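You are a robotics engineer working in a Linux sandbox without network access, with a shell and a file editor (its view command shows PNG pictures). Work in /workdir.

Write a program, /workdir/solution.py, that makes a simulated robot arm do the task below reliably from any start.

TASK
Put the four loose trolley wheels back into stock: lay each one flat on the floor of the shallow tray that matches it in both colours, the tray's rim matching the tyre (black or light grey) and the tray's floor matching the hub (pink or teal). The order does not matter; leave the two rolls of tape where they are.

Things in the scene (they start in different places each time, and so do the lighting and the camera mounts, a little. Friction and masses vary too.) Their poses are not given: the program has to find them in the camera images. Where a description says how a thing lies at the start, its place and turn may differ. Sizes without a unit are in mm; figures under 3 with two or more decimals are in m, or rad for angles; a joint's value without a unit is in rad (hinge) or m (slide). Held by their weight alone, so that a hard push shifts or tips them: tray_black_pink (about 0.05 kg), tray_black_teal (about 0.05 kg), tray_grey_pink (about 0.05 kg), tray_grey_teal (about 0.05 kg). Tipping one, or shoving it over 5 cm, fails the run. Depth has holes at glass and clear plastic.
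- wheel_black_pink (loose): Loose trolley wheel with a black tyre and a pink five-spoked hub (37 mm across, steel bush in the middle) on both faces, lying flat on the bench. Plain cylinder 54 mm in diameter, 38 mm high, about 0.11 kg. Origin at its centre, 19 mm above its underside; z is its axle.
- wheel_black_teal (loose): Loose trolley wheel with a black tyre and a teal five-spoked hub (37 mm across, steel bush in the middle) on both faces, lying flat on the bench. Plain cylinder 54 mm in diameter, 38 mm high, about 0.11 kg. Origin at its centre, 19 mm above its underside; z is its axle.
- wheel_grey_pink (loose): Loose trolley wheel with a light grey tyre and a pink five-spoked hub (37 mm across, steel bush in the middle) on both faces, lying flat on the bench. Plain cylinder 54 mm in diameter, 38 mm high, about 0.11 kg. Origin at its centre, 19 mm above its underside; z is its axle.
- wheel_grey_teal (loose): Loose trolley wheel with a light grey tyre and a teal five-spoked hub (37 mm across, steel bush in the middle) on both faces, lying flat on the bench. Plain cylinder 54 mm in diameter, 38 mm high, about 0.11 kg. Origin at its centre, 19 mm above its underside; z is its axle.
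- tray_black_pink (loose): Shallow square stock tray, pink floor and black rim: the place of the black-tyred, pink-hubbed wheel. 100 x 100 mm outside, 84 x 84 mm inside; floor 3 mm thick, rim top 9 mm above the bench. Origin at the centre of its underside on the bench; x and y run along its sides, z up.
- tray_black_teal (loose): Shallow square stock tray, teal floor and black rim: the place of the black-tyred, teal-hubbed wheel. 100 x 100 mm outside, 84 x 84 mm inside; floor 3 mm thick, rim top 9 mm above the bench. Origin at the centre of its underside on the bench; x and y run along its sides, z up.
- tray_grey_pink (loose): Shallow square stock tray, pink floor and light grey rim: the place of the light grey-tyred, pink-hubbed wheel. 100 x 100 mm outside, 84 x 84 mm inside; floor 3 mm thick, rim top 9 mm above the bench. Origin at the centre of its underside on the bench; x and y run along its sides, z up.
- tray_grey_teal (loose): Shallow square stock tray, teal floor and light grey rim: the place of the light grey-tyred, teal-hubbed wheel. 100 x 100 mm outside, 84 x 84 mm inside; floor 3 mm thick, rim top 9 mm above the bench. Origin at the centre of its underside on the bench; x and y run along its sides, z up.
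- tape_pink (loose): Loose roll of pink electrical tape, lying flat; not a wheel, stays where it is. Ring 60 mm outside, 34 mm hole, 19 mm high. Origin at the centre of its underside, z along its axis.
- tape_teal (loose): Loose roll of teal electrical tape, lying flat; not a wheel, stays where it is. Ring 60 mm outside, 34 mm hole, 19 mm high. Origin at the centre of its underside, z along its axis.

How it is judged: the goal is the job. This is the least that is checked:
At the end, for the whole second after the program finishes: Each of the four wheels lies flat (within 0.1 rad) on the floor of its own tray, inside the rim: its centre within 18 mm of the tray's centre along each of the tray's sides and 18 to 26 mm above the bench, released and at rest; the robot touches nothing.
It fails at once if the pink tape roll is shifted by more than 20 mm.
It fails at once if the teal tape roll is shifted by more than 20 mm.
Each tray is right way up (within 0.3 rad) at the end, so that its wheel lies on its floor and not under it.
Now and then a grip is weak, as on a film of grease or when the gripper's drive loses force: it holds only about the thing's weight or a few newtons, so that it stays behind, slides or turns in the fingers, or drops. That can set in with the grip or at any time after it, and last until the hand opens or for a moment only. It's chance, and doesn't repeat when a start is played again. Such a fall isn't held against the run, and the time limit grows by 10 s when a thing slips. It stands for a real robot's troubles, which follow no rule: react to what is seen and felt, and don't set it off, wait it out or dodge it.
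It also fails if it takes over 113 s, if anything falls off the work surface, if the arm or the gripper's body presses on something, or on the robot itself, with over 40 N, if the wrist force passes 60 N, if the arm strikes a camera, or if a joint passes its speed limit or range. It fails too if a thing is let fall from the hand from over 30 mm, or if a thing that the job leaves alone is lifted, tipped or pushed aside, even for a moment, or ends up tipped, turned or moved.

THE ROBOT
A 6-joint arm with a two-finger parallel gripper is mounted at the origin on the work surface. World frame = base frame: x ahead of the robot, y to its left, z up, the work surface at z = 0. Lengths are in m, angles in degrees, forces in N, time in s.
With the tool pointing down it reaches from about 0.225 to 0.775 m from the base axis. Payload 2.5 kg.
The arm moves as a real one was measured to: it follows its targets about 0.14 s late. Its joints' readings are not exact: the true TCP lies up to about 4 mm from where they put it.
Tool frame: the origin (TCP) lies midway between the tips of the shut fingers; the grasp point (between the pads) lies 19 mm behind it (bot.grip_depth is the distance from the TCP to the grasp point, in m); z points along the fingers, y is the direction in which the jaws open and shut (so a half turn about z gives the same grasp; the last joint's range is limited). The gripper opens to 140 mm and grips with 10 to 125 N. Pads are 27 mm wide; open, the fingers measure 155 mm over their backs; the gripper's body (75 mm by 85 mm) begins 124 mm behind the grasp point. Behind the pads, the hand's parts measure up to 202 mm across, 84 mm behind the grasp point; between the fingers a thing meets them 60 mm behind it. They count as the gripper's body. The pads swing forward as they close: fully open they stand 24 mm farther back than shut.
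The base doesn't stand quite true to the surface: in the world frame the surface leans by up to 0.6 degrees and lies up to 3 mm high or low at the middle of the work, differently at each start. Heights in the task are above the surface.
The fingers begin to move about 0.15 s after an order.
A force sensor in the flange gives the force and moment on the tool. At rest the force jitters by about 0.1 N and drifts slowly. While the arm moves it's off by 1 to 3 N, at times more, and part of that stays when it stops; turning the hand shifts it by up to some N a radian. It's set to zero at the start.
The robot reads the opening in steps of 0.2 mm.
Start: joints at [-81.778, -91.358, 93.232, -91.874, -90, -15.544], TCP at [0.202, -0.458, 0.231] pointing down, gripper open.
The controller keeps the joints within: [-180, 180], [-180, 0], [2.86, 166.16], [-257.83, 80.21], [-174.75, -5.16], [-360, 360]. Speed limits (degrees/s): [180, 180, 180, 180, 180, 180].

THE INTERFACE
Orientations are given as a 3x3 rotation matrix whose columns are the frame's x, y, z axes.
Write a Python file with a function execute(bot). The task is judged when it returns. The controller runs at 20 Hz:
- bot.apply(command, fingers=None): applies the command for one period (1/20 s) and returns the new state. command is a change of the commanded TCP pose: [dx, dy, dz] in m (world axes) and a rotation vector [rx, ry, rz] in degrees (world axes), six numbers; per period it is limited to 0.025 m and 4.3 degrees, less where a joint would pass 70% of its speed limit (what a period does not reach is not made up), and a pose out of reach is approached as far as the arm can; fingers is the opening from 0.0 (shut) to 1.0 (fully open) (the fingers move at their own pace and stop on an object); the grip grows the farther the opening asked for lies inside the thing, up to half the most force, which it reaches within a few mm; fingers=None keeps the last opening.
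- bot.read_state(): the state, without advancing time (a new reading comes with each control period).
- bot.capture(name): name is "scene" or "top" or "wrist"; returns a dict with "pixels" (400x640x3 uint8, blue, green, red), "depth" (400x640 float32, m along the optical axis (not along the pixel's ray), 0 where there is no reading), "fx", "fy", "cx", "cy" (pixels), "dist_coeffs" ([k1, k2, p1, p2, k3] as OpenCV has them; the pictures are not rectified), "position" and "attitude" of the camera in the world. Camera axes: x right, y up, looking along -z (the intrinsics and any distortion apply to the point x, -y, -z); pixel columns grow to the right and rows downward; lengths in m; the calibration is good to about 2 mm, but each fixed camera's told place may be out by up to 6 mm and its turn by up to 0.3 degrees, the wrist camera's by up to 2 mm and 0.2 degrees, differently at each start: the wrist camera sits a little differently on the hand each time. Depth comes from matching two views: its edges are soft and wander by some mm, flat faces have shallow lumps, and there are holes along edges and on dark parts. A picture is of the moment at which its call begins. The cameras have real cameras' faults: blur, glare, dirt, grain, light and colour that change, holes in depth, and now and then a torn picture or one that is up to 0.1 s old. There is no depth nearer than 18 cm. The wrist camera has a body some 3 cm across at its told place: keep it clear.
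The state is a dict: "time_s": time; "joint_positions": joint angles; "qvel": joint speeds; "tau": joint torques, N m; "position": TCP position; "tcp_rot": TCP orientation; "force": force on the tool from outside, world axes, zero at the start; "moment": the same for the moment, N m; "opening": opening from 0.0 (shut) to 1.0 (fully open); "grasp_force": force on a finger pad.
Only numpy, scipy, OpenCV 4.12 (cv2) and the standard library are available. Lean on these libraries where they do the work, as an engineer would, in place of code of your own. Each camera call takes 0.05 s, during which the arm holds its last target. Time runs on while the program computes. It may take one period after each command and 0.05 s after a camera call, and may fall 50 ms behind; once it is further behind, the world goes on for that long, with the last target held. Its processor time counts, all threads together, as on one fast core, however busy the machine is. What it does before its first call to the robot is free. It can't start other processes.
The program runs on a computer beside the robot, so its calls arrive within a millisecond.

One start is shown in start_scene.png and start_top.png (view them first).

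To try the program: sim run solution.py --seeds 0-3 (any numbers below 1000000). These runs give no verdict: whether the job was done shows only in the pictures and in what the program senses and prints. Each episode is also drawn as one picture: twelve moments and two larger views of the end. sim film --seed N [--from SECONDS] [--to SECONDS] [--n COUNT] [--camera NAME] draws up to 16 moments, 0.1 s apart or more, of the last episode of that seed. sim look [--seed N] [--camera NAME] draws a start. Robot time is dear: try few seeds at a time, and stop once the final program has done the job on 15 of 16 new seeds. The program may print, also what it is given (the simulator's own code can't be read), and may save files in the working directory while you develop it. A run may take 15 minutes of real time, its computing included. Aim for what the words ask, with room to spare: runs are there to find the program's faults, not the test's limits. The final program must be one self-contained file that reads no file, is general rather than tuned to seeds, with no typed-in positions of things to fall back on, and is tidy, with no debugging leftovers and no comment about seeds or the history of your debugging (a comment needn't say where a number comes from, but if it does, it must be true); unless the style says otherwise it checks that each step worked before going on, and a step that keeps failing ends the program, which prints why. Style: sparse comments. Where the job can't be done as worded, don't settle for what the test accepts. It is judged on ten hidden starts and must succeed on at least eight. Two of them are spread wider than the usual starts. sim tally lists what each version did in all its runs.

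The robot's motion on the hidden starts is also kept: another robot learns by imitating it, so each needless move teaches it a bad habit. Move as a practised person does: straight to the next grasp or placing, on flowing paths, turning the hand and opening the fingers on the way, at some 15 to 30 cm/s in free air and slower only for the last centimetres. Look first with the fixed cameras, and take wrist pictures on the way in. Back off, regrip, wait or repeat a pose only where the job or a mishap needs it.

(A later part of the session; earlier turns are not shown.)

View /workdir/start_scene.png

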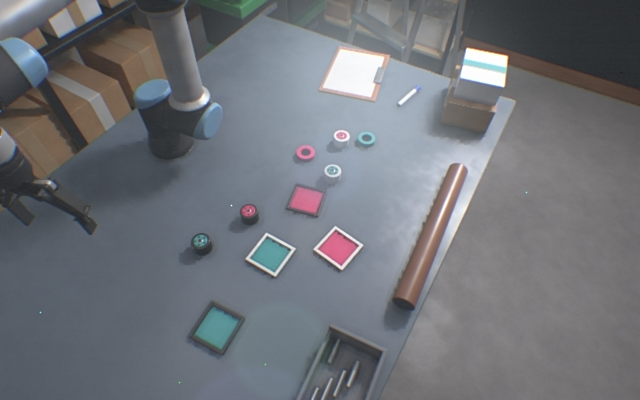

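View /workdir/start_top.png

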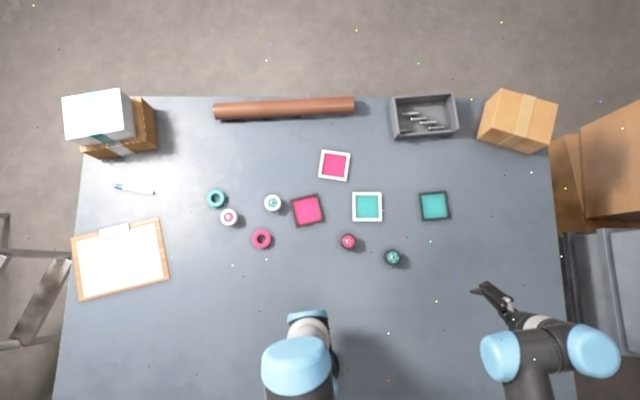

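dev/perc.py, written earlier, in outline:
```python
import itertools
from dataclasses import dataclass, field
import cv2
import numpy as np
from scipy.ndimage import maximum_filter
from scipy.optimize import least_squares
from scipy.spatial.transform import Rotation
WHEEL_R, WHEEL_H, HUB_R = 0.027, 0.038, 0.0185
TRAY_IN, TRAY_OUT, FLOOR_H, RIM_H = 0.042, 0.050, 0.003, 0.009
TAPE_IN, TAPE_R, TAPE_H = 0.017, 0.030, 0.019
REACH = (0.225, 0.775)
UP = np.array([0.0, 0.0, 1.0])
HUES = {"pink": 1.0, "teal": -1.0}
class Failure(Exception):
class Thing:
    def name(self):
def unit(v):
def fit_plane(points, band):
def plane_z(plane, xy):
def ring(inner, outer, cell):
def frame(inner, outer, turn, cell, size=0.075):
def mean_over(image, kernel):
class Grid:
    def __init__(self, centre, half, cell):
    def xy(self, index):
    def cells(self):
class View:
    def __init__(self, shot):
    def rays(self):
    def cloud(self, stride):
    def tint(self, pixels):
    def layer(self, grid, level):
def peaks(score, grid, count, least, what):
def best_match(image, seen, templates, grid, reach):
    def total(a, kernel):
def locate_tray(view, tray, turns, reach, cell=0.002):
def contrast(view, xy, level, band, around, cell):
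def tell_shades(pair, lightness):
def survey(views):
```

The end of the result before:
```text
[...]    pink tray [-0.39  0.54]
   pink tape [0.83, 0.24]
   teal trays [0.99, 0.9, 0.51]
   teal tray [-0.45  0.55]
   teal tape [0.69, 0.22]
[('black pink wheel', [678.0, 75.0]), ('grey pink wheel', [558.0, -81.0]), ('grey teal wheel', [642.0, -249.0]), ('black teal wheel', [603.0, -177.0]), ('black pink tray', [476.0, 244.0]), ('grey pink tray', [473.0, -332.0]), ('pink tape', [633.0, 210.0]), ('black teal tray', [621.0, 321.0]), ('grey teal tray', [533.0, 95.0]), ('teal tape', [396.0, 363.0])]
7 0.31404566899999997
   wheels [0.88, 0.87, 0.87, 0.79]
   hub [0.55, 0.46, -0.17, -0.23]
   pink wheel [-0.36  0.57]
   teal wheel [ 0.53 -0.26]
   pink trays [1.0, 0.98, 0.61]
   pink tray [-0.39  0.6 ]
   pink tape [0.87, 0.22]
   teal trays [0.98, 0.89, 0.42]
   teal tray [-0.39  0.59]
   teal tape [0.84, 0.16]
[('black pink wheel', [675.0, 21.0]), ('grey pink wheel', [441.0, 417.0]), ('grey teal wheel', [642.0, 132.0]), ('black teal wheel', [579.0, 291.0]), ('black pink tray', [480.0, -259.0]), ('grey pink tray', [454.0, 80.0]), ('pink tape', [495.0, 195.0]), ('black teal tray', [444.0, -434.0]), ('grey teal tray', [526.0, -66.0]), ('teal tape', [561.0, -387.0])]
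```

```bash
cd /workdir; cat > dev/rec.py <<'E'
class Rec:
    def __init__(s,bot): s.b=bot;s.grip_depth=bot.grip_depth;s.log=[];s.shots=[]
    def apply(s,c,fingers=None):
        st=s.b.apply(c,fingers);s.log.append((list(c),fingers,st));return st
    def read_state(s): return s.b.read_state()
    def capture(s,n):
        st=s.b.read_state();c=s.b.capture(n);s.shots.append((n,st,c));return c
    def save(s):
        import pickle
        key=int(abs(s.shots[0][2]['position']).sum()*1e7)%100000
        pickle.dump((s.log,s.shots),open(f'/workdir/dev/r_{key}.pkl','wb'));print('saved',key)
E
cat > dev/exp_tail.py <<'E'
def execute(bot):
    bot=Rec(bot)
    V=[View(bot.capture('top')),View(bot.capture('scene'))];T=survey(V)
    st=bot.read_state();p=st['position'].copy()
    def mv(q,dur,f=None,cap=0,skip=False):
        nonlocal p
        n=int(dur*20);p0=p.copy();i=0
        while i<n:
            i+=1
            if cap and i%cap==0:
                bot.capture('wrist')
                if skip:i=min(n,i+1)
            u=i/n;t=p0+(q-p0)*(u*u*(3-2*u));st=bot.apply([*(t-p),0,0,0],f);p=t
        return st
    w=[t for t in T if t.name=='grey pink wheel'][0];tr=[t for t in T if t.name=='grey pink tray'][0]
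    print([(t.name,t.xy) for t in T])
    mv(np.r_[w.xy,.09],2,.6,4)
    mv(p,.4);v=View(bot.capture('wrist'));P,_=v.cloud(2);h=P[:,2]-plane_z(v.plane,P[:,:2])
    m=(abs(h-.038)<.006)&(np.linalg.norm(P[:,:2]-w.xy,axis=1)<.045);xy=P[m,:2].mean(0);print(xy,v.plane,V[0].plane,V[1].plane)
    z=plane_z(v.plane,xy)
    mv(np.r_[xy,z+.014],.8,.6,5);mv(p,.2);mv(p,1.2,.28);bot.capture('wrist')
    mv(np.r_[xy,.075],.6,None,5);mv(np.r_[tr.xy,.075],1.8,None,4,True);mv(p,.3)
    v=View(bot.capture('wrist'));xy,_,sc=locate_tray(v,tr,[tr.turn],.018);print(xy,sc);z=plane_z(v.plane,xy)
    mv(np.r_[xy,z+.014+.003+.005],.8)
    f0=bot.read_state()['force'][2]
    for i in range(20):
        st=bot.apply([0,0,-.0006,0,0,0]);p[2]-=.0006
        if st['force'][2]-f0>4:break
    print('contact',i,p[2]-z,st['position'][2]-z)
    mv(p,.4);mv(p,1.,.6);mv(p+[0,0,.08],.6);bot.capture('wrist');bot.save()
E
cat dev/perc.py dev/rec.py dev/exp_tail.py > dev/exp.py; sim run dev/exp.py --seeds 1; ls dev pics
```

```text
seed 1: ran (13.29 s, 0.29 s of it while the program computed)
  peaks (forces smoothed over 0.04 s; joint_speed as a share of its limit): {'wrist_N': 13.44, 'joint_speed': 0.19}
  printed:
    [('black pink wheel', array([0.702, 0.042])), ('grey pink wheel', array([ 0.597, -0.252])), ('grey teal wheel', array([ 0.417, -0.282])), ('black teal wheel', array([ 0.561, -0.351])), ('black pink tray', array([0.48344069, 0.14355931])), ('grey pink tray', array([ 0.51102634, -0.47265794])), ('pink tape', array([0.657, 0.225])), ('grey teal tray', array([0.44256653, 0.29243347])), ('black teal tray', array([ 0.4474412, -0.0201618])), ('teal tape', array([0.597, 0.306]))]
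    [ 0.60218513 -0.25965604] [-0.00276802 -0.00475006  0.00266456] [-0.00977541  0.00517266  0.00719754] [-0.00637638  0.00257151  0.00048116]
    [ 0.51502634 -0.47665794] 0.9646365
    contact 9 0.016000000000000004 0.01755507708478553
    saved 29919
seed 1 drawn, picture: /workdir/pics/film_9_1.png
1 run
dev:
c_0.pkl
c_1.pkl
c_2.pkl
c_3.pkl
c_4.pkl
c_5.pkl
c_6.pkl
c_7.pkl
cap.py
d.png
exp.py
exp_tail.py
perc.py
r_29919.pkl
rec.py
scene.png
t1.py
top.png
v.py
v2.py

pics:
film_9_1.png
```

```bash
cd /workdir; cat > dev/t2.py <<'E'
import sys,pickle;sys.path.insert(0,'dev')
from perc import *
np.set_printoptions(precision=1,suppress=True,linewidth=200)
log,shots=pickle.load(open('dev/r_29919.pkl','rb'))
p=shots[0][1]['position'].copy();last=p
for c,f,s in log:
    p=p+c[:3]
    print(f"{s['time_s']:.2f}",p*1e3,s['position']*1e3,f"v={np.linalg.norm(s['position']-last)*2e3:.0f}",s['force'],f"{s['opening']*140:.1f} {s['grasp_force']:.1f}");last=s['position']
ims=[]
for n,s,c in shots[2:]:
    v=View(c);P,_=v.cloud(2);h=P[:,2]-plane_z(v.plane,P[:,:2])
    m=(abs(h-.038)<.006)&(np.linalg.norm(P[:,:2]-[.417,-.285],axis=1)<.045)
    m2=(abs(h-.038)<.006)&(np.linalg.norm(P[:,:2]-[.602,-.26],axis=1)<.045)
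    print(f"{s['time_s']:.2f}",s['position']*1e3,(c['position']-s['position'])*1e3,v.plane[:2]*1e3,round(plane_z(v.plane,np.array([.55,-.3]))*1e3,1),m.sum(),P[m].mean(0)*1e3,m2.sum(),P[m2].mean(0)*1e3,locate_tray(v,Thing('tray','pink',np.array([.515,-.477])),[np.radians(84)],.018)[::2])
    im=c['pixels'].copy();im[c['depth']==0]=(0,255,255);ims.append(cv2.resize(im,None,fx=.6,fy=.6))
while len(ims)%5:ims.append(ims[0]*0)
cv2.imwrite('dev/d.png',np.vstack([np.hstack(ims[i:i+5]) for i in range(0,len(ims),5)]))
E
python3 dev/t2.py 2>/dev/null
```

View /workdir/dev/d.png

```text
0.44 [ 202.2 -457.2  230.9] [ 201.5 -457.6  231.2] v=0 [-0.2 -0.3 -0.1] 140.1 0.0
0.49 [ 204.4 -456.1  230.2] [ 201.7 -457.5  231.1] v=0 [-0.4 -0.4 -0. ] 140.1 0.0
0.54 [ 207.8 -454.3  228.9] [ 202.5 -457.1  230.9] v=2 [-0.5 -0.   0.3] 140.1 0.0
0.64 [ 212.6 -451.8  227.2] [ 205.9 -455.3  229.6] v=8 [-0.3  0.  -0.2] 117.6 0.0
0.69 [ 218.5 -448.8  225.1] [ 208.  -454.3  228.9] v=5 [-1.1 -0.4 -0.4] 105.1 0.0
0.74 [ 225.5 -445.1  222.6] [ 211.6 -452.4  227.6] v=8 [-1.4 -0.1 -0.3] 92.8 0.0
0.79 [ 233.6 -440.9  219.7] [ 216.5 -449.9  225.8] v=12 [-1.1  0.   0.4] 84.5 0.0
0.89 [ 242.6 -436.2  216.5] [ 227.8 -444.   221.8] v=27 [-0.2  0.  -0.1] 84.0 0.0
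0.94 [ 252.6 -431.1  213. ] [ 233.  -441.4  220. ] v=12 [-1.7  0.5  0.4] 84.0 0.0
0.99 [ 263.3 -425.5  209.1] [ 239.9 -437.9  217.5] v=16 [-0.9 -0.5  0.3] 84.0 0.0
1.04 [ 274.8 -419.5  205. ] [ 248.5 -433.5  214.5] v=20 [-1.2 -0.9  1.2] 84.0 0.0
1.14 [ 286.9 -413.2  200.7] [ 266.1 -424.2  208.1] v=42 [-1.1  0.3 -0.7] 84.0 0.0
1.19 [ 299.7 -406.6  196.2] [ 273.5 -420.4  205.5] v=18 [-1.9 -0.5  0.1] 84.0 0.0
1.24 [ 312.9 -399.7  191.4] [ 282.9 -415.7  202.2] v=22 [-1.1 -0.4  0. ] 84.0 0.0
1.29 [ 326.6 -392.6  186.5] [ 294.  -410.1  198.3] v=26 [-1.1 -0.1  1.6] 84.0 0.0
1.39 [ 340.7 -385.2  181.5] [ 315.9 -398.5  190.4] v=52 [ 0.7  0.3 -0. ] 84.0 0.0
1.44 [ 355.1 -377.8  176.4] [ 324.9 -393.9  187.2] v=21 [-0.2 -0.3 -0.2] 84.0 0.0
1.49 [ 369.7 -370.2  171.2] [ 335.9 -388.4  183.4] v=26 [-1.3  0.   0.8] 84.0 0.0
1.54 [ 384.4 -362.5  165.9] [ 348.5 -381.9  178.9] v=30 [-0.5 -0.   0.6] 84.0 0.0
1.64 [ 399.3 -354.8  160.6] [ 372.6 -369.   170.1] v=58 [-0.6  1.8 -0.5] 84.0 0.0
1.69 [ 414.1 -347.1  155.3] [ 382.3 -364.   166.7] v=23 [-1.5 -0.6  0.5] 84.0 0.0
1.74 [ 428.8 -339.4  150. ] [ 393.9 -358.2  162.7] v=27 [-1.9 -0.4 -0.1] 84.0 0.0
1.79 [ 443.4 -331.8  144.8] [ 407.  -351.5  158.1] v=31 [-2.   0.9  0.7] 84.0 0.0
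1.89 [ 457.8 -324.4  139.7] [ 431.4 -338.4  149.1] v=58 [0.2 0.3 0.4] 84.0 0.0
1.94 [ 471.9 -317.1  134.7] [ 441.1 -333.4  145.7] v=23 [0.1 0.7 0.3] 84.0 0.0
1.99 [ 485.6 -309.9  129.8] [ 452.4 -327.8  141.8] v=26 [-1.1  0.   0.4] 84.0 0.0
2.04 [ 498.8 -303.   125. ] [ 464.9 -321.4  137.5] v=29 [-1.3  0.3  0.4] 84.0 0.0
2.14 [ 511.6 -296.4  120.5] [ 487.7 -309.1  129. ] v=55 [ 0.2  2.  -0.7] 84.0 0.0
2.19 [ 523.7 -290.1  116.2] [ 496.5 -304.5  125.9] v=21 [-0.   0.8 -0.1] 84.0 0.0
2.24 [ 535.2 -284.1  112.1] [ 506.6 -299.5  122.5] v=24 [0.6 0.5 0.1] 84.0 0.0
2.29 [ 545.9 -278.5  108.2] [ 517.4 -293.9  118.7] v=26 [0.9 0.8 0.8] 84.0 0.0
2.39 [ 555.9 -273.4  104.7] [ 536.7 -283.5  111.5] v=46 [1.  0.9 0.3] 84.0 0.0
2.44 [ 564.9 -268.7  101.5] [ 543.8 -279.8  109. ] v=17 [-1.1  0.   0.3] 84.0 0.0
2.49 [ 573.  -264.5   98.6] [ 551.7 -275.8  106.3] v=18 [-0.2  0.8  0.1] 84.0 0.0
2.54 [ 580.  -260.8   96.1] [ 559.9 -271.6  103.4] v=19 [-0.1  0.7  0.1] 84.0 0.0
2.64 [ 585.9 -257.8   94. ] [ 573.5 -264.2   98.3] v=33 [0.8 0.8 0.3] 84.0 0.0
2.69 [ 590.7 -255.3   92.3] [ 578.3 -261.7   96.6] v=11 [-0.2  0.   0.4] 84.0 0.0
2.74 [ 594.1 -253.5   91. ] [ 583.  -259.3   95. ] v=11 [-0.2 -0.4  0.4] 84.0 0.0
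2.79 [ 596.3 -252.4   90.3] [ 587.5 -257.    93.4] v=11 [0.1 0.7 0.3] 84.0 0.0
2.89 [ 597. -252.   90.] [ 593.6 -253.7   91.2] v=15 [-0.1  0.4  0.2] 84.0 0.0
2.94 [ 597. -252.   90.] [ 595.1 -252.9   90.6] v=4 [-0.6  0.3  0.1] 84.0 0.0
2.99 [ 597. -252.   90.] [ 596.  -252.4   90.2] v=2 [-0.3  0.  -0. ] 84.0 0.0
3.04 [ 597. -252.   90.] [ 596.5 -252.2   90.1] v=1 [-0.1  0.1 -0. ] 84.0 0.0
3.09 [ 597. -252.   90.] [ 596.8 -252.1   90. ] v=1 [-0.3  0.5  0.2] 84.0 0.0
3.14 [ 597. -252.   90.] [ 596.9 -252.    90. ] v=0 [-0.2  0.3  0.1] 84.0 0.0
3.19 [ 597. -252.   90.] [ 597. -252.   90.] v=0 [-0.1  0.2  0. ] 84.0 0.0
3.24 [ 597. -252.   90.] [ 597. -252.   90.] v=0 [-0.3  0.4  0.5] 84.0 0.0
3.29 [ 597. -252.   90.] [ 597. -252.   90.] v=0 [0.2 0.6 0.1] 84.0 0.0
3.39 [ 597.1 -252.1   89.2] [ 597. -252.   90.] v=0 [-0.3  0.3  0.3] 84.0 0.0
3.44 [ 597.2 -252.3   86.8] [ 597.  -252.1   89.8] v=0 [-0.3  0.2  0.7] 84.0 0.0
3.49 [ 597.5 -252.7   83.2] [ 597.2 -252.2   89. ] v=2 [0.1 0.2 0.3] 84.0 0.0
3.54 [ 597.8 -253.2   78.5] [ 597.3 -252.4   87.2] v=4 [-0.2  0.5 -0.1] 84.0 0.0
3.64 [ 598.2 -253.8   72.9] [ 597.6 -252.9   81.5] v=11 [ 0.6  0.2 -0.5] 84.0 0.0
3.69 [ 598.6 -254.4   66.7] [ 597.9 -253.2   78.6] v=6 [-0.3  0.   0.4] 84.0 0.0
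3.74 [ 599.1 -255.1   60. ] [ 598.3 -253.7   74.6] v=8 [0.6 0.7 1. ] 84.0 0.0
3.79 [ 599.6 -255.8   53.1] [ 598.7 -254.3   69.4] v=11 [0.5 0.7 0.8] 84.0 0.0
3.84 [ 600.1 -256.5   46.2] [ 599.1 -254.9   63.3] v=12 [-0.1  0.5  0.6] 84.0 0.0
3.94 [ 600.5 -257.2   39.6] [ 599.6 -255.9   51.7] v=23 [-0.2  0.1 -1.1] 84.0 0.0
3.99 [ 601.  -257.9   33.3] [ 600.  -256.4   47.3] v=9 [-0.7  0.3  0.6] 84.0 0.0
4.04 [ 601.4 -258.5   27.8] [ 600.5 -257.    42.2] v=10 [0.1 1.  0.5] 84.0 0.0
4.09 [ 601.7 -258.9   23. ] [ 600.8 -257.6   36.7] v=11 [ 0.3  0.5 -0.3] 84.0 0.0
4.14 [ 602.  -259.3   19.4] [ 601.2 -258.1   31.3] v=11 [0.3 0.9 0.4] 84.0 0.0
4.24 [ 602.1 -259.6   17.1] [ 601.6 -258.9   23. ] v=17 [ 0.2  0.4 -0.4] 84.0 0.0
4.29 [ 602.2 -259.7   16.2] [ 601.8 -259.1   20.5] v=5 [0.  0.7 0.3] 84.0 0.0
4.34 [ 602.2 -259.7   16.2] [ 601.9 -259.3   18.6] v=4 [-0.2  0.3 -0.2] 84.0 0.0
4.39 [ 602.2 -259.7   16.2] [ 602.  -259.5   17.4] v=2 [-0.4  0.3 -0.1] 84.0 0.0
4.44 [ 602.2 -259.7   16.2] [ 602.1 -259.5   16.7] v=1 [-0.1 -0.   0. ] 84.0 0.0
4.49 [ 602.2 -259.7   16.2] [ 602.1 -259.6   16.5] v=1 [-0.1  0.3 -0.1] 84.0 0.0
4.54 [ 602.2 -259.7   16.2] [ 602.1 -259.6   16.3] v=0 [-0.3  0.1 -0.2] 84.0 0.0
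4.59 [ 602.2 -259.7   16.2] [ 602.2 -259.6   16.3] v=0 [-0.1  0.1 -0.3] 84.0 0.0
4.64 [ 602.2 -259.7   16.2] [ 602.2 -259.6   16.2] v=0 [-0.1  0.   0.2] 84.0 0.0
4.69 [ 602.2 -259.7   16.2] [ 602.2 -259.7   16.2] v=0 [-0.2 -0.1 -0.1] 74.1 0.0
4.74 [ 602.2 -259.7   16.2] [ 602.2 -259.7   16.2] v=0 [ 0.2 -0.1 -0.1] 61.7 0.0
4.79 [ 602.2 -259.7   16.2] [ 602.4 -259.7   16.5] v=1 [-3.1  1.7 11. ] 50.7 61.9
4.84 [ 602.2 -259.7   16.2] [ 602.5 -259.9   16.8] v=1 [1.  0.3 5.3] 50.7 64.3
4.89 [ 602.2 -259.7   16.2] [ 602.5 -259.9   16.8] v=0 [0.8 0.9 5.4] 50.7 64.3
4.94 [ 602.2 -259.7   16.2] [ 602.6 -259.9   16.8] v=0 [1.3 0.8 5.3] 50.7 64.3
4.99 [ 602.2 -259.7   16.2] [ 602.6 -259.9   16.8] v=0 [0.6 0.3 5.3] 50.7 64.3
5.04 [ 602.2 -259.7   16.2] [ 602.6 -259.9   16.8] v=0 [0.6 0.6 5.6] 50.7 64.3
5.09 [ 602.2 -259.7   16.2] [ 602.6 -259.9   16.8] v=0 [0.6 0.4 5.5] 50.7 64.3
5.14 [ 602.2 -259.7   16.2] [ 602.6 -259.9   16.8] v=0 [0.8 0.3 5.5] 50.7 64.3
5.19 [ 602.2 -259.7   16.2] [ 602.6 -259.9   16.8] v=0 [0.6 0.5 5.6] 50.7 64.3
5.24 [ 602.2 -259.7   16.2] [ 602.5 -259.9   16.8] v=0 [0.3 0.5 5.4] 50.7 64.3
5.29 [ 602.2 -259.7   16.2] [ 602.5 -259.9   16.8] v=0 [0.4 0.6 5.4] 50.7 64.3
5.34 [ 602.2 -259.7   16.2] [ 602.6 -259.9   16.8] v=0 [0.8 0.5 5.3] 50.7 64.3
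5.39 [ 602.2 -259.7   16.2] [ 602.6 -259.9   16.8] v=0 [0.7 0.6 5.3] 50.7 64.3
5.44 [ 602.2 -259.7   16.2] [ 602.5 -259.9   16.8] v=0 [0.9 0.5 5.7] 50.7 64.3
5.49 [ 602.2 -259.7   16.2] [ 602.6 -259.9   16.8] v=0 [1.  0.5 5.1] 50.7 64.3
5.54 [ 602.2 -259.7   16.2] [ 602.6 -259.9   16.8] v=0 [1.  0.7 5.6] 50.7 64.3
5.59 [ 602.2 -259.7   16.2] [ 602.6 -259.9   16.8] v=0 [0.9 0.6 5.3] 50.7 64.3
5.64 [ 602.2 -259.7   16.2] [ 602.6 -259.9   16.8] v=0 [0.9 0.6 5.1] 50.7 64.3
5.69 [ 602.2 -259.7   16.2] [ 602.6 -259.9   16.8] v=0 [0.7 0.3 5.5] 50.7 64.3
5.79 [ 602.2 -259.7   17.4] [ 602.5 -259.9   16.8] v=0 [0.8 0.2 4.4] 50.7 64.3
5.84 [ 602.2 -259.7   20.6] [ 602.4 -259.8   16.9] v=0 [ 0.8 -0.1 -0.8] 50.5 63.8
5.89 [ 602.2 -259.7   25.4] [ 602.  -259.6   17.6] v=2 [-0.2  0.6 -2.6] 50.5 63.7
5.94 [ 602.2 -259.7   31.5] [ 601.9 -259.5   19.9] v=5 [-0.2  0.4 -2.4] 50.5 63.7
6.04 [ 602.2 -259.7   38.3] [ 602.2 -259.6   27.4] v=15 [ 0.8 -0.2 -1.1] 50.5 63.8
6.09 [ 602.2 -259.7   45.6] [ 602.  -259.6   31. ] v=7 [ 0.3  0.8 -2.8] 50.5 63.8
6.14 [ 602.2 -259.7   52.9] [ 602.  -259.5   35.9] v=10 [-0.1  0.7 -2.5] 50.5 63.7
6.19 [ 602.2 -259.7   59.8] [ 602.  -259.6   42. ] v=12 [ 0.1  1.  -2.3] 50.5 63.7
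6.24 [ 602.2 -259.7   65.8] [ 602.1 -259.6   48.7] v=13 [ 0.   0.7 -1.1] 50.5 63.7
6.34 [ 602.2 -259.7   70.6] [ 602.4 -259.8   60.5] v=24 [-0.4  0.2 -1.2] 50.5 63.8
6.39 [ 602.2 -259.7   73.8] [ 602.3 -259.7   64.3] v=8 [-0.4  0.7 -1.3] 50.5 63.8
6.44 [ 602.2 -259.7   75. ] [ 602.2 -259.7   68. ] v=7 [ 0.6  0.7 -1.3] 50.5 63.8
6.49 [ 602.  -260.1   75. ] [ 602.2 -259.7   71. ] v=6 [ 0.7 -0.2 -1.5] 50.5 63.8
6.54 [ 601.4 -261.6   75. ] [ 602.2 -259.8   73. ] v=4 [ 0.4  0.9 -1.2] 50.5 63.8
6.59 [ 600.4 -263.8   75. ] [ 602.  -260.3   74. ] v=2 [ 0.7  0.8 -1.5] 50.5 63.8
6.69 [ 597.4 -270.8   75. ] [ 600.9 -262.6   74.7] v=5 [ 0.3  1.2 -0.7] 50.5 63.8
6.74 [ 595.4 -275.4   75. ] [ 599.9 -264.8   74.8] v=5 [ 0.7  1.  -0.9] 50.5 63.8
6.79 [ 593.2 -280.7   75. ] [ 598.4 -268.5   74.8] v=8 [ 0.7  1.1 -1.9] 50.5 63.8
6.89 [ 587.9 -292.9   75. ] [ 594.8 -276.8   74.8] v=18 [ 0.5  0.8 -1.5] 50.5 63.8
6.94 [ 585.  -299.8   75. ] [ 592.8 -281.5   74.9] v=10 [ 0.9  2.6 -0.8] 50.5 63.8
6.99 [ 581.9 -307.2   75. ] [ 589.9 -288.3   74.9] v=15 [ 0.6  0.8 -1.4] 50.5 63.8
7.09 [ 575.1 -322.9   75. ] [ 584.4 -301.2   74.8] v=28 [ 0.3  1.5 -1.3] 50.5 63.8
7.14 [ 571.5 -331.2   75. ] [ 581.6 -307.8   74.9] v=14 [ 0.8  2.7 -1.1] 50.5 63.8
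7.19 [ 567.9 -339.8   75. ] [ 577.9 -316.6   74.9] v=19 [-0.1  0.8 -1.4] 50.5 63.8
7.29 [ 560.4 -357.3   75. ] [ 571.  -332.6   74.8] v=35 [ 0.4  0.2 -1.4] 50.5 63.8
7.34 [ 556.6 -366.2   75. ] [ 567.8 -340.3   74.9] v=17 [ 0.4  2.1 -1.1] 50.5 63.8
7.39 [ 552.8 -375.    75. ] [ 563.6 -350.1   74.9] v=21 [-0.2 -0.2 -1.6] 50.5 63.8
7.49 [ 545.3 -392.5   75. ] [ 556.1 -367.4   74.8] v=38 [ 0.4  0.9 -0.8] 50.5 63.8
7.54 [ 541.7 -401.1   75. ] [ 552.8 -375.3   74.9] v=17 [ 0.3  1.9 -1.3] 50.5 63.8
7.59 [ 538.1 -409.4   75. ] [ 548.6 -385.2   74.9] v=21 [ 0.1  0.2 -1.7] 50.5 63.8
7.69 [ 531.4 -425.2   75. ] [ 541.3 -402.    74.8] v=37 [-0.   0.4 -1.5] 50.5 63.8
7.74 [ 528.2 -432.5   75. ] [ 538.2 -409.4   74.8] v=16 [0.7 0.9 0.2] 50.5 63.8
7.79 [ 525.3 -439.4   75. ] [ 534.4 -418.3   74.9] v=19 [-0.4 -0.4 -0.7] 50.5 63.8
7.89 [ 520.  -451.6   75. ] [ 528.  -433.    74.8] v=32 [ 0.3  0.4 -1.6] 50.5 63.8
7.94 [ 517.8 -456.9   75. ] [ 525.4 -439.    74.8] v=13 [ 1.4  0.9 -0.3] 50.5 63.8
7.99 [ 515.8 -461.5   75. ] [ 522.5 -446.    74.9] v=15 [ 0.1  0.4 -0.1] 50.5 63.8
8.09 [ 512.8 -468.5   75. ] [ 517.7 -456.9   74.8] v=24 [-0.1  0.3 -1. ] 50.5 63.8
8.14 [ 511.8 -470.8   75. ] [ 516.  -460.8   74.8] v=9 [ 0.8  1.2 -0.8] 50.5 63.8
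8.19 [ 511.2 -472.2   75. ] [ 514.3 -464.9   74.8] v=9 [ 0.   0.8 -1.7] 50.5 63.8
8.29 [ 511.  -472.7   75. ] [ 512.  -470.1   74.8] v=11 [-0.5 -0.  -0.6] 50.5 63.8
8.34 [ 511.  -472.7   75. ] [ 511.5 -471.3   74.8] v=3 [ 0.7 -0.3 -1.3] 50.5 63.8
8.39 [ 511.  -472.7   75. ] [ 511.2 -471.9   74.8] v=1 [ 0.2  0.1 -1.1] 50.5 63.8
8.44 [ 511.  -472.7   75. ] [ 511.1 -472.3   74.8] v=1 [-0.1  0.7 -1.4] 50.5 63.8
8.49 [ 511.  -472.7   75. ] [ 511.  -472.4   74.8] v=0 [ 0.4  0.7 -1.4] 50.5 63.8
8.54 [ 511.  -472.7   75. ] [ 511.  -472.5   74.8] v=0 [ 0.   0.7 -1.3] 50.5 63.8
8.59 [ 511.  -472.7   75. ] [ 511.  -472.6   74.8] v=0 [ 0.2  0.6 -1.2] 50.5 63.8
8.69 [ 511.1 -472.7   74.4] [ 511.  -472.6   74.8] v=0 [-0.   0.5 -1.1] 50.5 63.8
8.74 [ 511.2 -472.8   72.9] [ 511.  -472.6   74.7] v=0 [ 0.2  0.6 -0.9] 50.5 63.7
8.79 [ 511.4 -473.    70.4] [ 511.1 -472.7   74.2] v=1 [ 0.2  1.1 -0.7] 50.5 63.7
8.84 [ 511.7 -473.3   67.2] [ 511.2 -472.8   73. ] v=2 [ 0.1  0.2 -0.1] 50.5 63.7
8.89 [ 512.  -473.6   63.5] [ 511.4 -473.    71. ] v=4 [-0.1 -0.  -0.5] 50.5 63.7
8.94 [ 512.3 -473.9   59.3] [ 511.6 -473.2   68.4] v=5 [-0.4  0.2 -1. ] 50.5 63.7
8.99 [ 512.7 -474.3   54.8] [ 511.8 -473.4   65. ] v=7 [ 0.1  0.5 -1. ] 50.5 63.8
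9.04 [ 513.  -474.7   50.1] [ 512.1 -473.8   61.2] v=8 [ 0.4  0.1 -1.1] 50.5 63.8
9.09 [ 513.4 -475.    45.5] [ 512.5 -474.1   57. ] v=8 [ 0.  -0.  -1.1] 50.5 63.8
9.14 [ 513.8 -475.4   41. ] [ 512.8 -474.4   52.6] v=9 [ 0.2  0.6 -0.3] 50.5 63.8
9.19 [ 514.1 -475.7   36.8] [ 513.2 -474.8   48.1] v=9 [ 0.4  0.4 -0.2] 50.5 63.8
9.24 [ 514.4 -476.    33.1] [ 513.5 -475.1   43.6] v=9 [ 0.4  0.7 -1. ] 50.5 63.8
9.29 [ 514.7 -476.3   29.9] [ 513.8 -475.4   39.4] v=9 [ 0.1  1.6 -1. ] 50.5 63.8
9.34 [ 514.9 -476.5   27.4] [ 514.1 -475.7   35.5] v=8 [-0.2 -0.1 -1.1] 50.5 63.8
9.39 [ 515.  -476.6   25.8] [ 514.4 -476.    32.1] v=7 [-0.2  0.2 -1.8] 50.5 63.8
9.44 [ 515.  -476.7   25.3] [ 514.6 -476.2   29.3] v=6 [-0.   0.  -1.1] 50.5 63.7
9.49 [ 515.  -476.7   24.7] [ 514.7 -476.3   27.3] v=4 [ 0.3  0.5 -1.7] 50.5 63.7
9.54 [ 515.  -476.7   24.1] [ 514.8 -476.4   26. ] v=3 [ 0.3  0.7 -1.1] 50.5 63.7
9.59 [ 515.  -476.7   23.5] [ 514.9 -476.5   25.1] v=2 [ 0.2  0.7 -0.7] 50.5 63.7
9.64 [ 515.  -476.7   22.9] [ 514.9 -476.5   24.4] v=1 [ 0.3  0.2 -0.8] 50.5 63.7
9.69 [ 515.  -476.7   22.3] [ 514.9 -476.5   23.7] v=1 [ 0.7  0.6 -0.6] 50.5 63.7
9.74 [ 515.  -476.7   21.7] [ 515.  -476.6   23.1] v=1 [0.3 0.4 0.1] 50.5 63.7
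9.79 [ 515.  -476.7   21.1] [ 515.  -476.6   22.5] v=1 [-0.2  0.1 -0.4] 50.5 63.7
9.84 [ 515.  -476.7   20.5] [ 515.  -476.6   21.9] v=1 [-0.2  0.3 -0.5] 50.5 63.7
9.89 [ 515.  -476.7   19.9] [ 515.  -476.6   21.3] v=1 [ 0.1  0.1 -0.9] 50.5 63.7
9.94 [ 515.  -476.7   19.3] [ 515.  -476.7   20.8] v=1 [-0.9  1.2  5.2] 50.7 64.2
9.99 [ 515.  -476.7   19.3] [ 515.2 -476.9   20.8] v=1 [-1.4  1.4  9.7] 50.7 64.7
10.04 [ 515.  -476.7   19.3] [ 515.3 -477.1   20.7] v=0 [-0.8  1.4 12.1] 50.7 64.8
10.09 [ 515.  -476.7   19.3] [ 515.4 -477.2   20.7] v=0 [-0.9  2.  12.9] 50.7 64.9
10.14 [ 515.  -476.7   19.3] [ 515.4 -477.3   20.7] v=0 [-1.1  1.6 13.3] 50.7 64.9
10.19 [ 515.  -476.7   19.3] [ 515.4 -477.3   20.7] v=0 [-1.   2.2 13.2] 50.7 64.9
10.24 [ 515.  -476.7   19.3] [ 515.4 -477.3   20.7] v=0 [-1.   2.  13.6] 50.7 64.9
10.29 [ 515.  -476.7   19.3] [ 515.4 -477.3   20.7] v=0 [-0.9  2.  13.4] 50.7 65.0
10.34 [ 515.  -476.7   19.3] [ 515.4 -477.3   20.7] v=0 [-0.9  2.2 13.4] 50.7 65.0
10.39 [ 515.  -476.7   19.3] [ 515.4 -477.3   20.7] v=0 [-1.3  2.  13.3] 50.7 65.0
10.44 [ 515.  -476.7   19.3] [ 515.4 -477.3   20.7] v=0 [-0.9  2.  13.8] 50.7 65.0
10.49 [ 515.  -476.7   19.3] [ 515.4 -477.3   20.7] v=0 [-1.4  2.  13.4] 50.7 65.0
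10.54 [ 515.  -476.7   19.3] [ 515.2 -476.9   19.9] v=2 [-0.3  0.2 -0.6] 60.6 0.0
10.59 [ 515.  -476.7   19.3] [ 515.  -476.7   19.5] v=1 [ 0.   0.3 -0.2] 72.9 0.0
10.64 [ 515.  -476.7   19.3] [ 515.  -476.7   19.3] v=0 [ 0.3 -0.1  0. ] 83.2 0.0
10.69 [ 515.  -476.7   19.3] [ 515.  -476.7   19.3] v=0 [ 0.3  0.1 -0.1] 84.0 0.0
10.74 [ 515.  -476.7   19.3] [ 515.  -476.7   19.3] v=0 [0.6 0.1 0.1] 84.0 0.0
10.79 [ 515.  -476.7   19.3] [ 515.  -476.7   19.3] v=0 [ 0.4 -0.   0.2] 84.0 0.0
10.84 [ 515.  -476.7   19.3] [ 515.  -476.7   19.3] v=0 [ 0.3 -0.1 -0.1] 84.0 0.0
10.89 [ 515.  -476.7   19.3] [ 515.  -476.7   19.3] v=0 [ 0.2  0.3 -0.1] 84.0 0.0
10.94 [ 515.  -476.7   19.3] [ 515.  -476.7   19.3] v=0 [0.2 0.2 0.2] 84.0 0.0
10.99 [ 515.  -476.7   19.3] [ 515.  -476.7   19.3] v=0 [ 0.6  0.1 -0.3] 84.0 0.0
11.04 [ 515.  -476.7   19.3] [ 515.  -476.7   19.3] v=0 [ 0.2 -0.1 -0.2] 84.0 0.0
11.09 [ 515.  -476.7   19.3] [ 515.  -476.7   19.3] v=0 [ 0.3 -0.1 -0.1] 84.0 0.0
11.14 [ 515.  -476.7   19.3] [ 515.  -476.7   19.3] v=0 [ 0.5  0.2 -0. ] 84.0 0.0
11.19 [ 515.  -476.7   19.3] [ 515.  -476.7   19.3] v=0 [ 0.3  0.3 -0. ] 84.0 0.0
11.24 [ 515.  -476.7   19.3] [ 515.  -476.7   19.3] v=0 [ 0.2  0.4 -0.4] 84.0 0.0
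11.29 [ 515.  -476.7   19.3] [ 515.  -476.6   19.3] v=0 [ 0.8 -0.1  0.1] 84.0 0.0
11.34 [ 515.  -476.7   19.3] [ 515.  -476.7   19.3] v=0 [ 0.1 -0.  -0.3] 84.0 0.0
11.39 [ 515.  -476.7   20.9] [ 515.  -476.7   19.3] v=0 [ 0.6  0.1 -0.3] 84.0 0.0
11.44 [ 515.  -476.7   25.2] [ 515.  -476.6   19.6] v=1 [ 0.3 -0.5 -0.8] 84.0 0.0
11.49 [ 515.  -476.7   31.8] [ 514.9 -476.5   21.1] v=3 [ 0.5 -0.1 -1.4] 84.0 0.0
11.54 [ 515.  -476.7   40. ] [ 514.8 -476.4   24.4] v=7 [-0.5  0.3 -1.3] 84.0 0.0
11.59 [ 515.  -476.7   49.4] [ 514.8 -476.4   29.6] v=10 [-0.6  0.2 -1.3] 84.0 0.0
11.64 [ 515.  -476.7   59.3] [ 514.9 -476.5   36.5] v=14 [ 0.2 -0.3 -0.9] 84.0 0.0
11.69 [ 515.  -476.7   69.2] [ 515.  -476.6   44.8] v=17 [-0.3  0.2 -1.6] 84.0 0.0
11.74 [ 515.  -476.7   78.5] [ 515.  -476.7   53.9] v=18 [ 0.7 -0.1 -0.2] 84.0 0.0
11.79 [ 515.  -476.7   86.8] [ 515.1 -476.8   63.4] v=19 [ 0.5  0.4 -0.1] 84.0 0.0
11.84 [ 515.  -476.7   93.4] [ 515.2 -476.8   72.6] v=18 [-0.  -0.6  1. ] 84.0 0.0
11.89 [ 515.  -476.7   97.7] [ 515.2 -476.9   81. ] v=17 [0.3 1.  1.1] 84.0 0.0
11.94 [ 515.  -476.7   99.3] [ 515.3 -477.    88.1] v=14 [ 0.4 -0.3  1. ] 84.0 0.0
0.54 [ 202.5 -457.1  230.9] [ 23.7 -62.5 224.2] [-6.7 -6.1] 2.0 273 [ 415.6 -291.    40.5] 0 [nan nan nan] (array([ 0.5, -0.5]), np.float32(0.9354242))
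0.79 [ 216.5 -449.9  225.8] [ 23.7 -62.5 224.2] [-6.6 -5.9] 2.0 357 [ 414.  -286.8   40.5] 0 [nan nan nan] (array([ 0.5, -0.5]), np.float32(0.9340849))
1.04 [ 248.5 -433.5  214.5] [ 23.7 -62.4 224.2] [-6.2 -5.8] 2.2 367 [ 415.2 -288.4   40.7] 0 [nan nan nan] (array([ 0.5, -0.5]), np.float32(0.93267465))
1.29 [ 294.  -410.1  198.3] [ 23.7 -62.4 224.3] [-5.8 -5.6] 2.2 267 [ 422.4 -288.4   40.9] 285 [ 585.8 -259.6   39.1] (array([ 0.5, -0.5]), np.float32(0.9344355))
1.54 [ 348.5 -381.9  178.9] [ 23.7 -62.4 224.3] [-5.2 -5.4] 2.5 44 [ 427.1 -300.4   40.6] 529 [ 596.  -257.7   39.6] (array([ 0.5, -0.5]), np.float32(0.93992496))
1.79 [ 407.  -351.5  158.1] [ 23.7 -62.4 224.3] [-4.4 -5.5] 2.6 478 [ 418.8 -288.7   41.1] 557 [ 597.3 -258.8   39.9] (array([ 0.5, -0.5]), np.float32(0.94309133))
2.04 [ 464.9 -321.4  137.5] [ 23.7 -62.4 224.2] [-3.8 -5.2] 2.6 549 [ 420.1 -289.    41. ] 623 [ 598.7 -258.9   40. ] (array([ 0.5, -0.5]), np.float32(0.9568118))
2.29 [ 517.4 -293.9  118.7] [ 23.7 -62.5 224.2] [-3.6 -4.6] 2.6 174 [ 417.  -303.6   40.7] 629 [ 600.9 -260.4   40.2] (array([ 0.5, -0.5]), np.float32(0.95511734))
2.54 [ 559.9 -271.6  103.4] [ 23.7 -62.5 224.2] [-3.1 -4.5] 2.5 483 [ 425.1 -295.4   40.6] 708 [ 600.7 -260.2   40.2] (array([ 0.5, -0.5]), np.float32(0.9659663))
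2.79 [ 587.5 -257.    93.4] [ 23.8 -62.5 224.2] [-3.  -4.4] 2.5 765 [ 422.9 -290.2   40.9] 762 [ 601.8 -259.7   40.1] (array([ 0.5, -0.5]), np.float32(0.95890826))
3.29 [ 597. -252.   90.] [ 23.7 -62.5 224.2] [-2.8 -4.8] 2.6 821 [ 423.3 -289.4   40.7] 793 [ 602.2 -259.7   40.3] (array([ 0.5, -0.5]), np.float32(0.9537537))
3.54 [ 597.3 -252.4   87.2] [ 23.6 -62.4 224.3] [-2.9 -4.5] 2.5 860 [ 423.1 -289.3   40.6] 807 [ 602.  -259.7   40.1] (array([ 0.5, -0.5]), np.float32(0.9516687))
3.84 [ 599.1 -254.9   63.3] [ 23.7 -62.4 224.3] [-3.  -4.2] 2.4 1027 [ 423.2 -289.1   40.6] 941 [ 602. -260.   40.] (array([ 0.5, -0.5]), np.float32(0.9213425))
4.14 [ 601.2 -258.1   31.3] [ 23.8 -62.5 224.2] [-3.4 -4. ] 2.4 1330 [ 423.2 -289.5   40.5] 1259 [ 601.9 -260.3   40.1] (array([ 0.5, -0.5]), np.float32(0.6992297))
5.69 [ 602.6 -259.9   16.8] [ 23.5 -62.3 224.3] [-3.2 -4.4] 2.5 1409 [ 425.2 -288.5   40.6] 1484 [ 604.2 -260.    40.2] (array([ 0.5, -0.5]), np.float32(0.5749149))
5.94 [ 601.9 -259.5   19.9] [ 23.9 -62.6 224.2] [-3.  -4.3] 2.6 1437 [ 424.2 -289.2   40.7] 1503 [ 603.5 -259.8   43. ] (array([ 0.5, -0.5]), np.float32(0.5835701))
6.24 [ 602.1 -259.6   48.7] [ 23.9 -62.6 224.2] [-2.9 -4.6] 2.5 1132 [ 423.1 -289.6   40.6] 46 [ 606.2 -266.9   41.5] (array([ 0.5, -0.5]), np.float32(0.91679895))
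6.59 [ 602.  -260.3   74. ] [ 23.7 -62.5 224.3] [-2.9 -4.6] 2.5 922 [ 422.9 -289.4   40.7] 9 [ 622.  -265.1   43.1] (array([ 0.5, -0.5]), np.float32(0.96198726))
6.79 [ 598.4 -268.5   74.8] [ 23.8 -62.5 224.2] [-2.9 -4.9] 2.6 912 [ 422.7 -289.8   40.7] 11 [ 605.9 -265.9   41.7] (array([ 0.5, -0.5]), np.float32(0.96628463))
6.99 [ 589.9 -288.3   74.9] [ 23.8 -62.5 224.2] [-2.7 -5.6] 2.6 750 [ 421.4 -293.4   40.9] 10 [ 605.3 -267.7   40.5] (array([ 0.5, -0.5]), np.float32(0.96100515))
7.19 [ 577.9 -316.6   74.9] [ 23.8 -62.5 224.2] [-2.8 -6.4] 2.5 116 [ 416.1 -308.1   40.5] 11 [ 610.9 -266.6   40.4] (array([ 0.5, -0.5]), np.float32(0.94060993))
7.39 [ 563.6 -350.1   74.9] [ 23.8 -62.5 224.2] [-3.2 -5.8] 2.5 183 [ 431.8 -276.4   40.4] 6 [ 575.4 -265.7   37.1] (array([ 0.5, -0.5]), np.float32(0.9459837))
7.59 [ 548.6 -385.2   74.9] [ 23.8 -62.5 224.2] [-3.3 -5.5] 2.4 391 [ 414.5 -299.2   40.9] 7 [ 595.1 -248.3   39.2] (array([ 0.5, -0.5]), np.float32(0.9593731))
7.79 [ 534.4 -418.3   74.9] [ 23.8 -62.6 224.2] [-3.6 -5.1] 2.4 2 [ 410.  -318.8   43.5] 5 [ 587.4 -256.3   39.6] (array([ 0.5, -0.5]), np.float32(0.9500082))
7.99 [ 522.5 -446.    74.9] [ 23.8 -62.6 224.2] [-3.9 -5.2] 2.3 0 [nan nan nan] 1 [ 577.  -290.2   42. ] (array([ 0.5, -0.5]), np.float32(0.9605812))
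8.19 [ 514.3 -464.9   74.8] [ 23.8 -62.6 224.2] [-4.1 -5.1] 2.3 0 [nan nan nan] 1 [ 574.1 -275.5   37.9] (array([ 0.5, -0.5]), np.float32(0.96253157))
8.59 [ 511.  -472.6   74.8] [ 23.8 -62.6 224.2] [-4.2 -5.3] 2.2 0 [nan nan nan] 0 [nan nan nan] (array([ 0.5, -0.5]), np.float32(0.96316206))
11.94 [ 515.3 -477.    88.1] [ 23.6 -62.3 224.3] [-4.4 -4.9] 2.2 0 [nan nan nan] 0 [nan nan nan] (array([ 0.5, -0.5]), np.float32(0.9182069))
```

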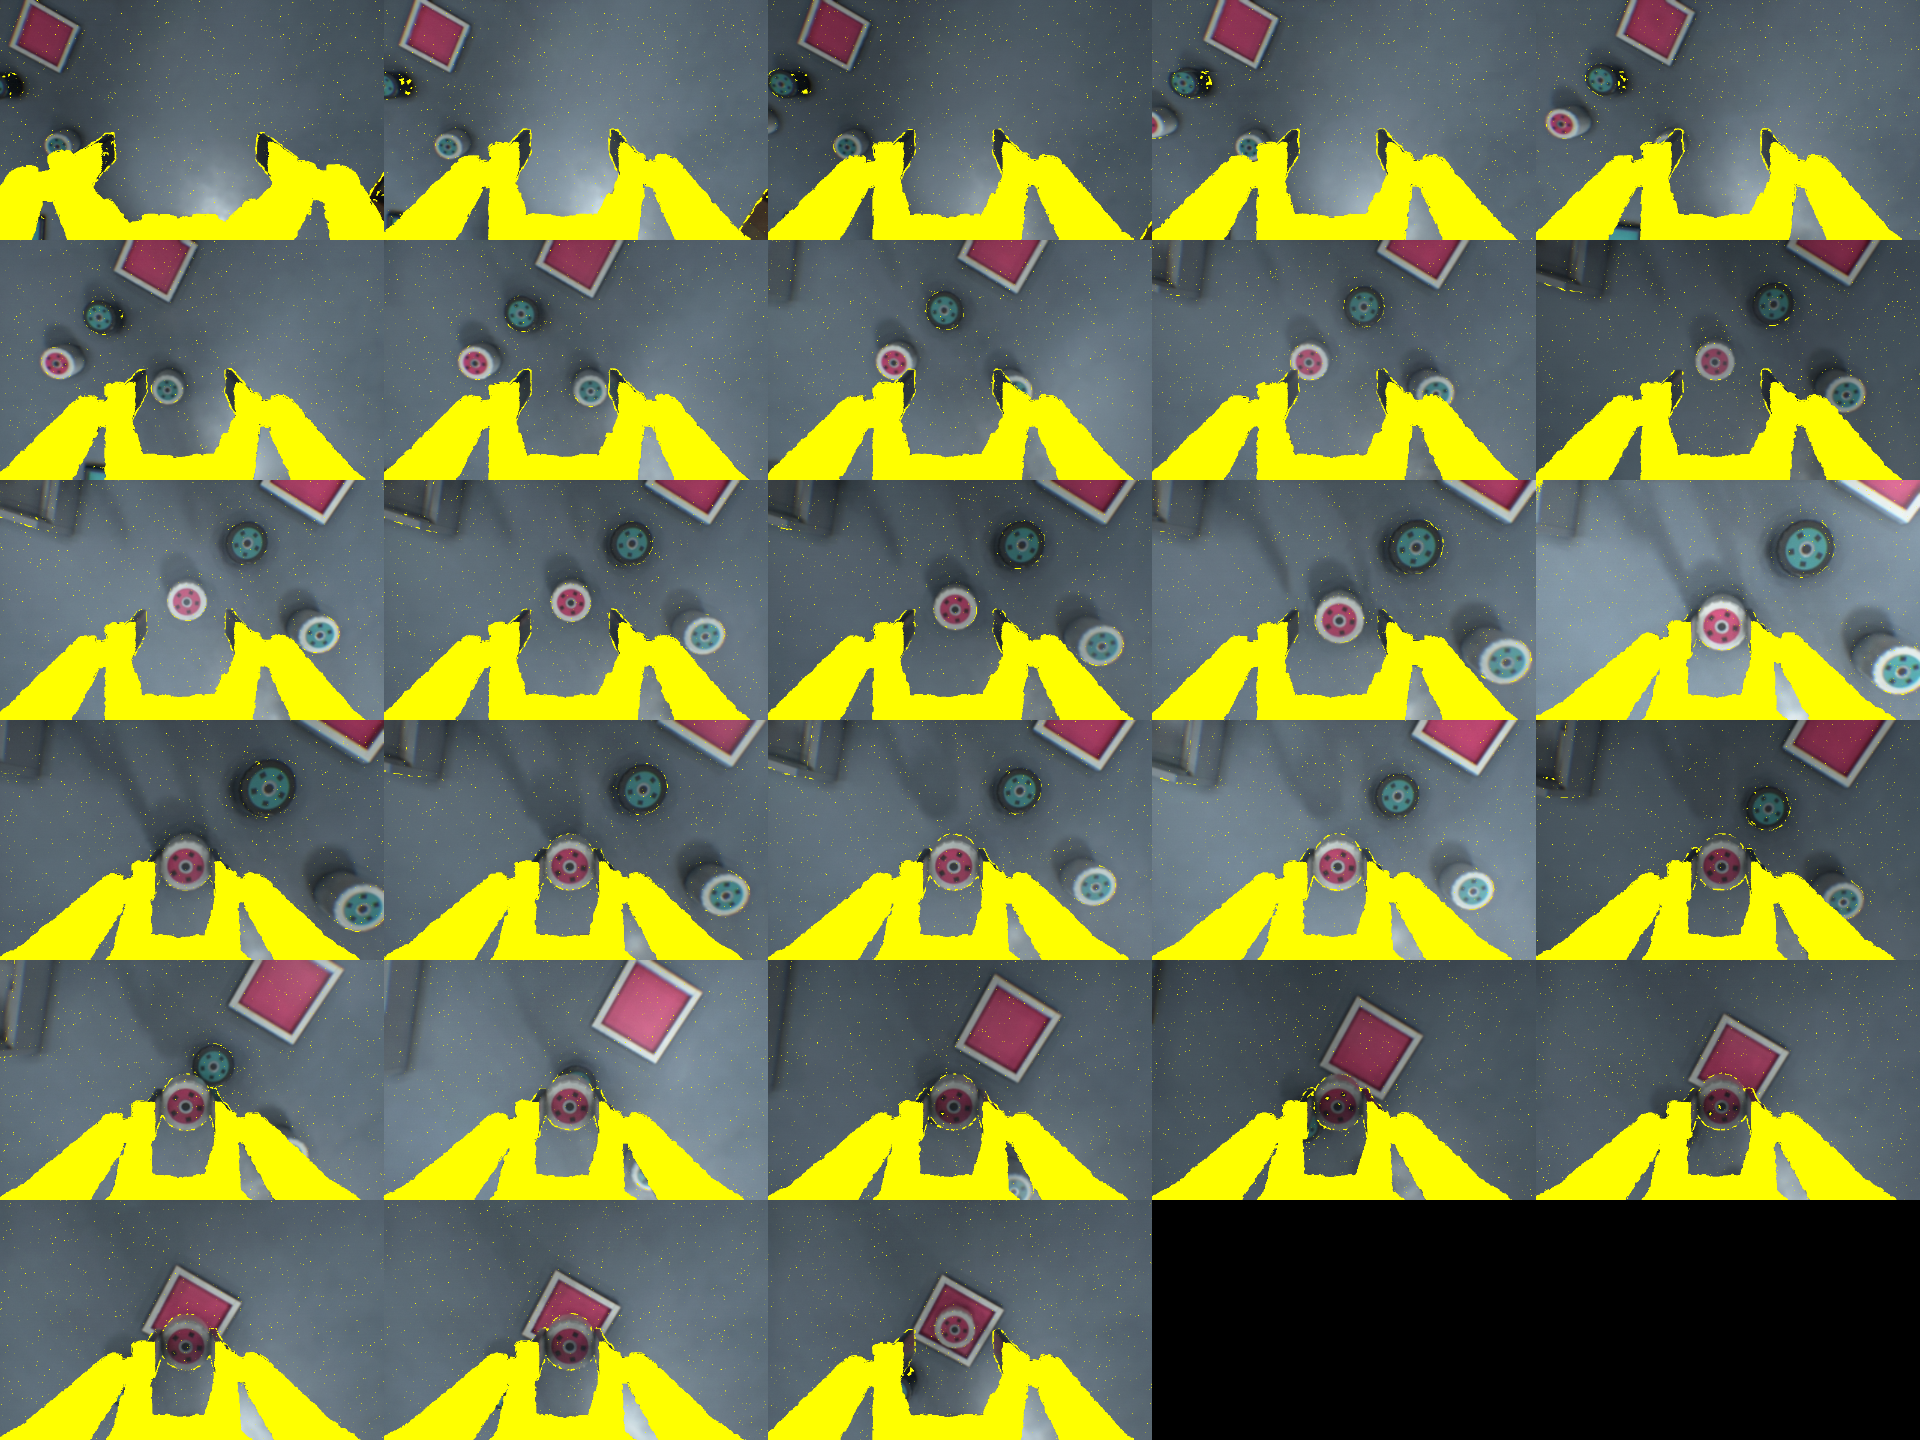

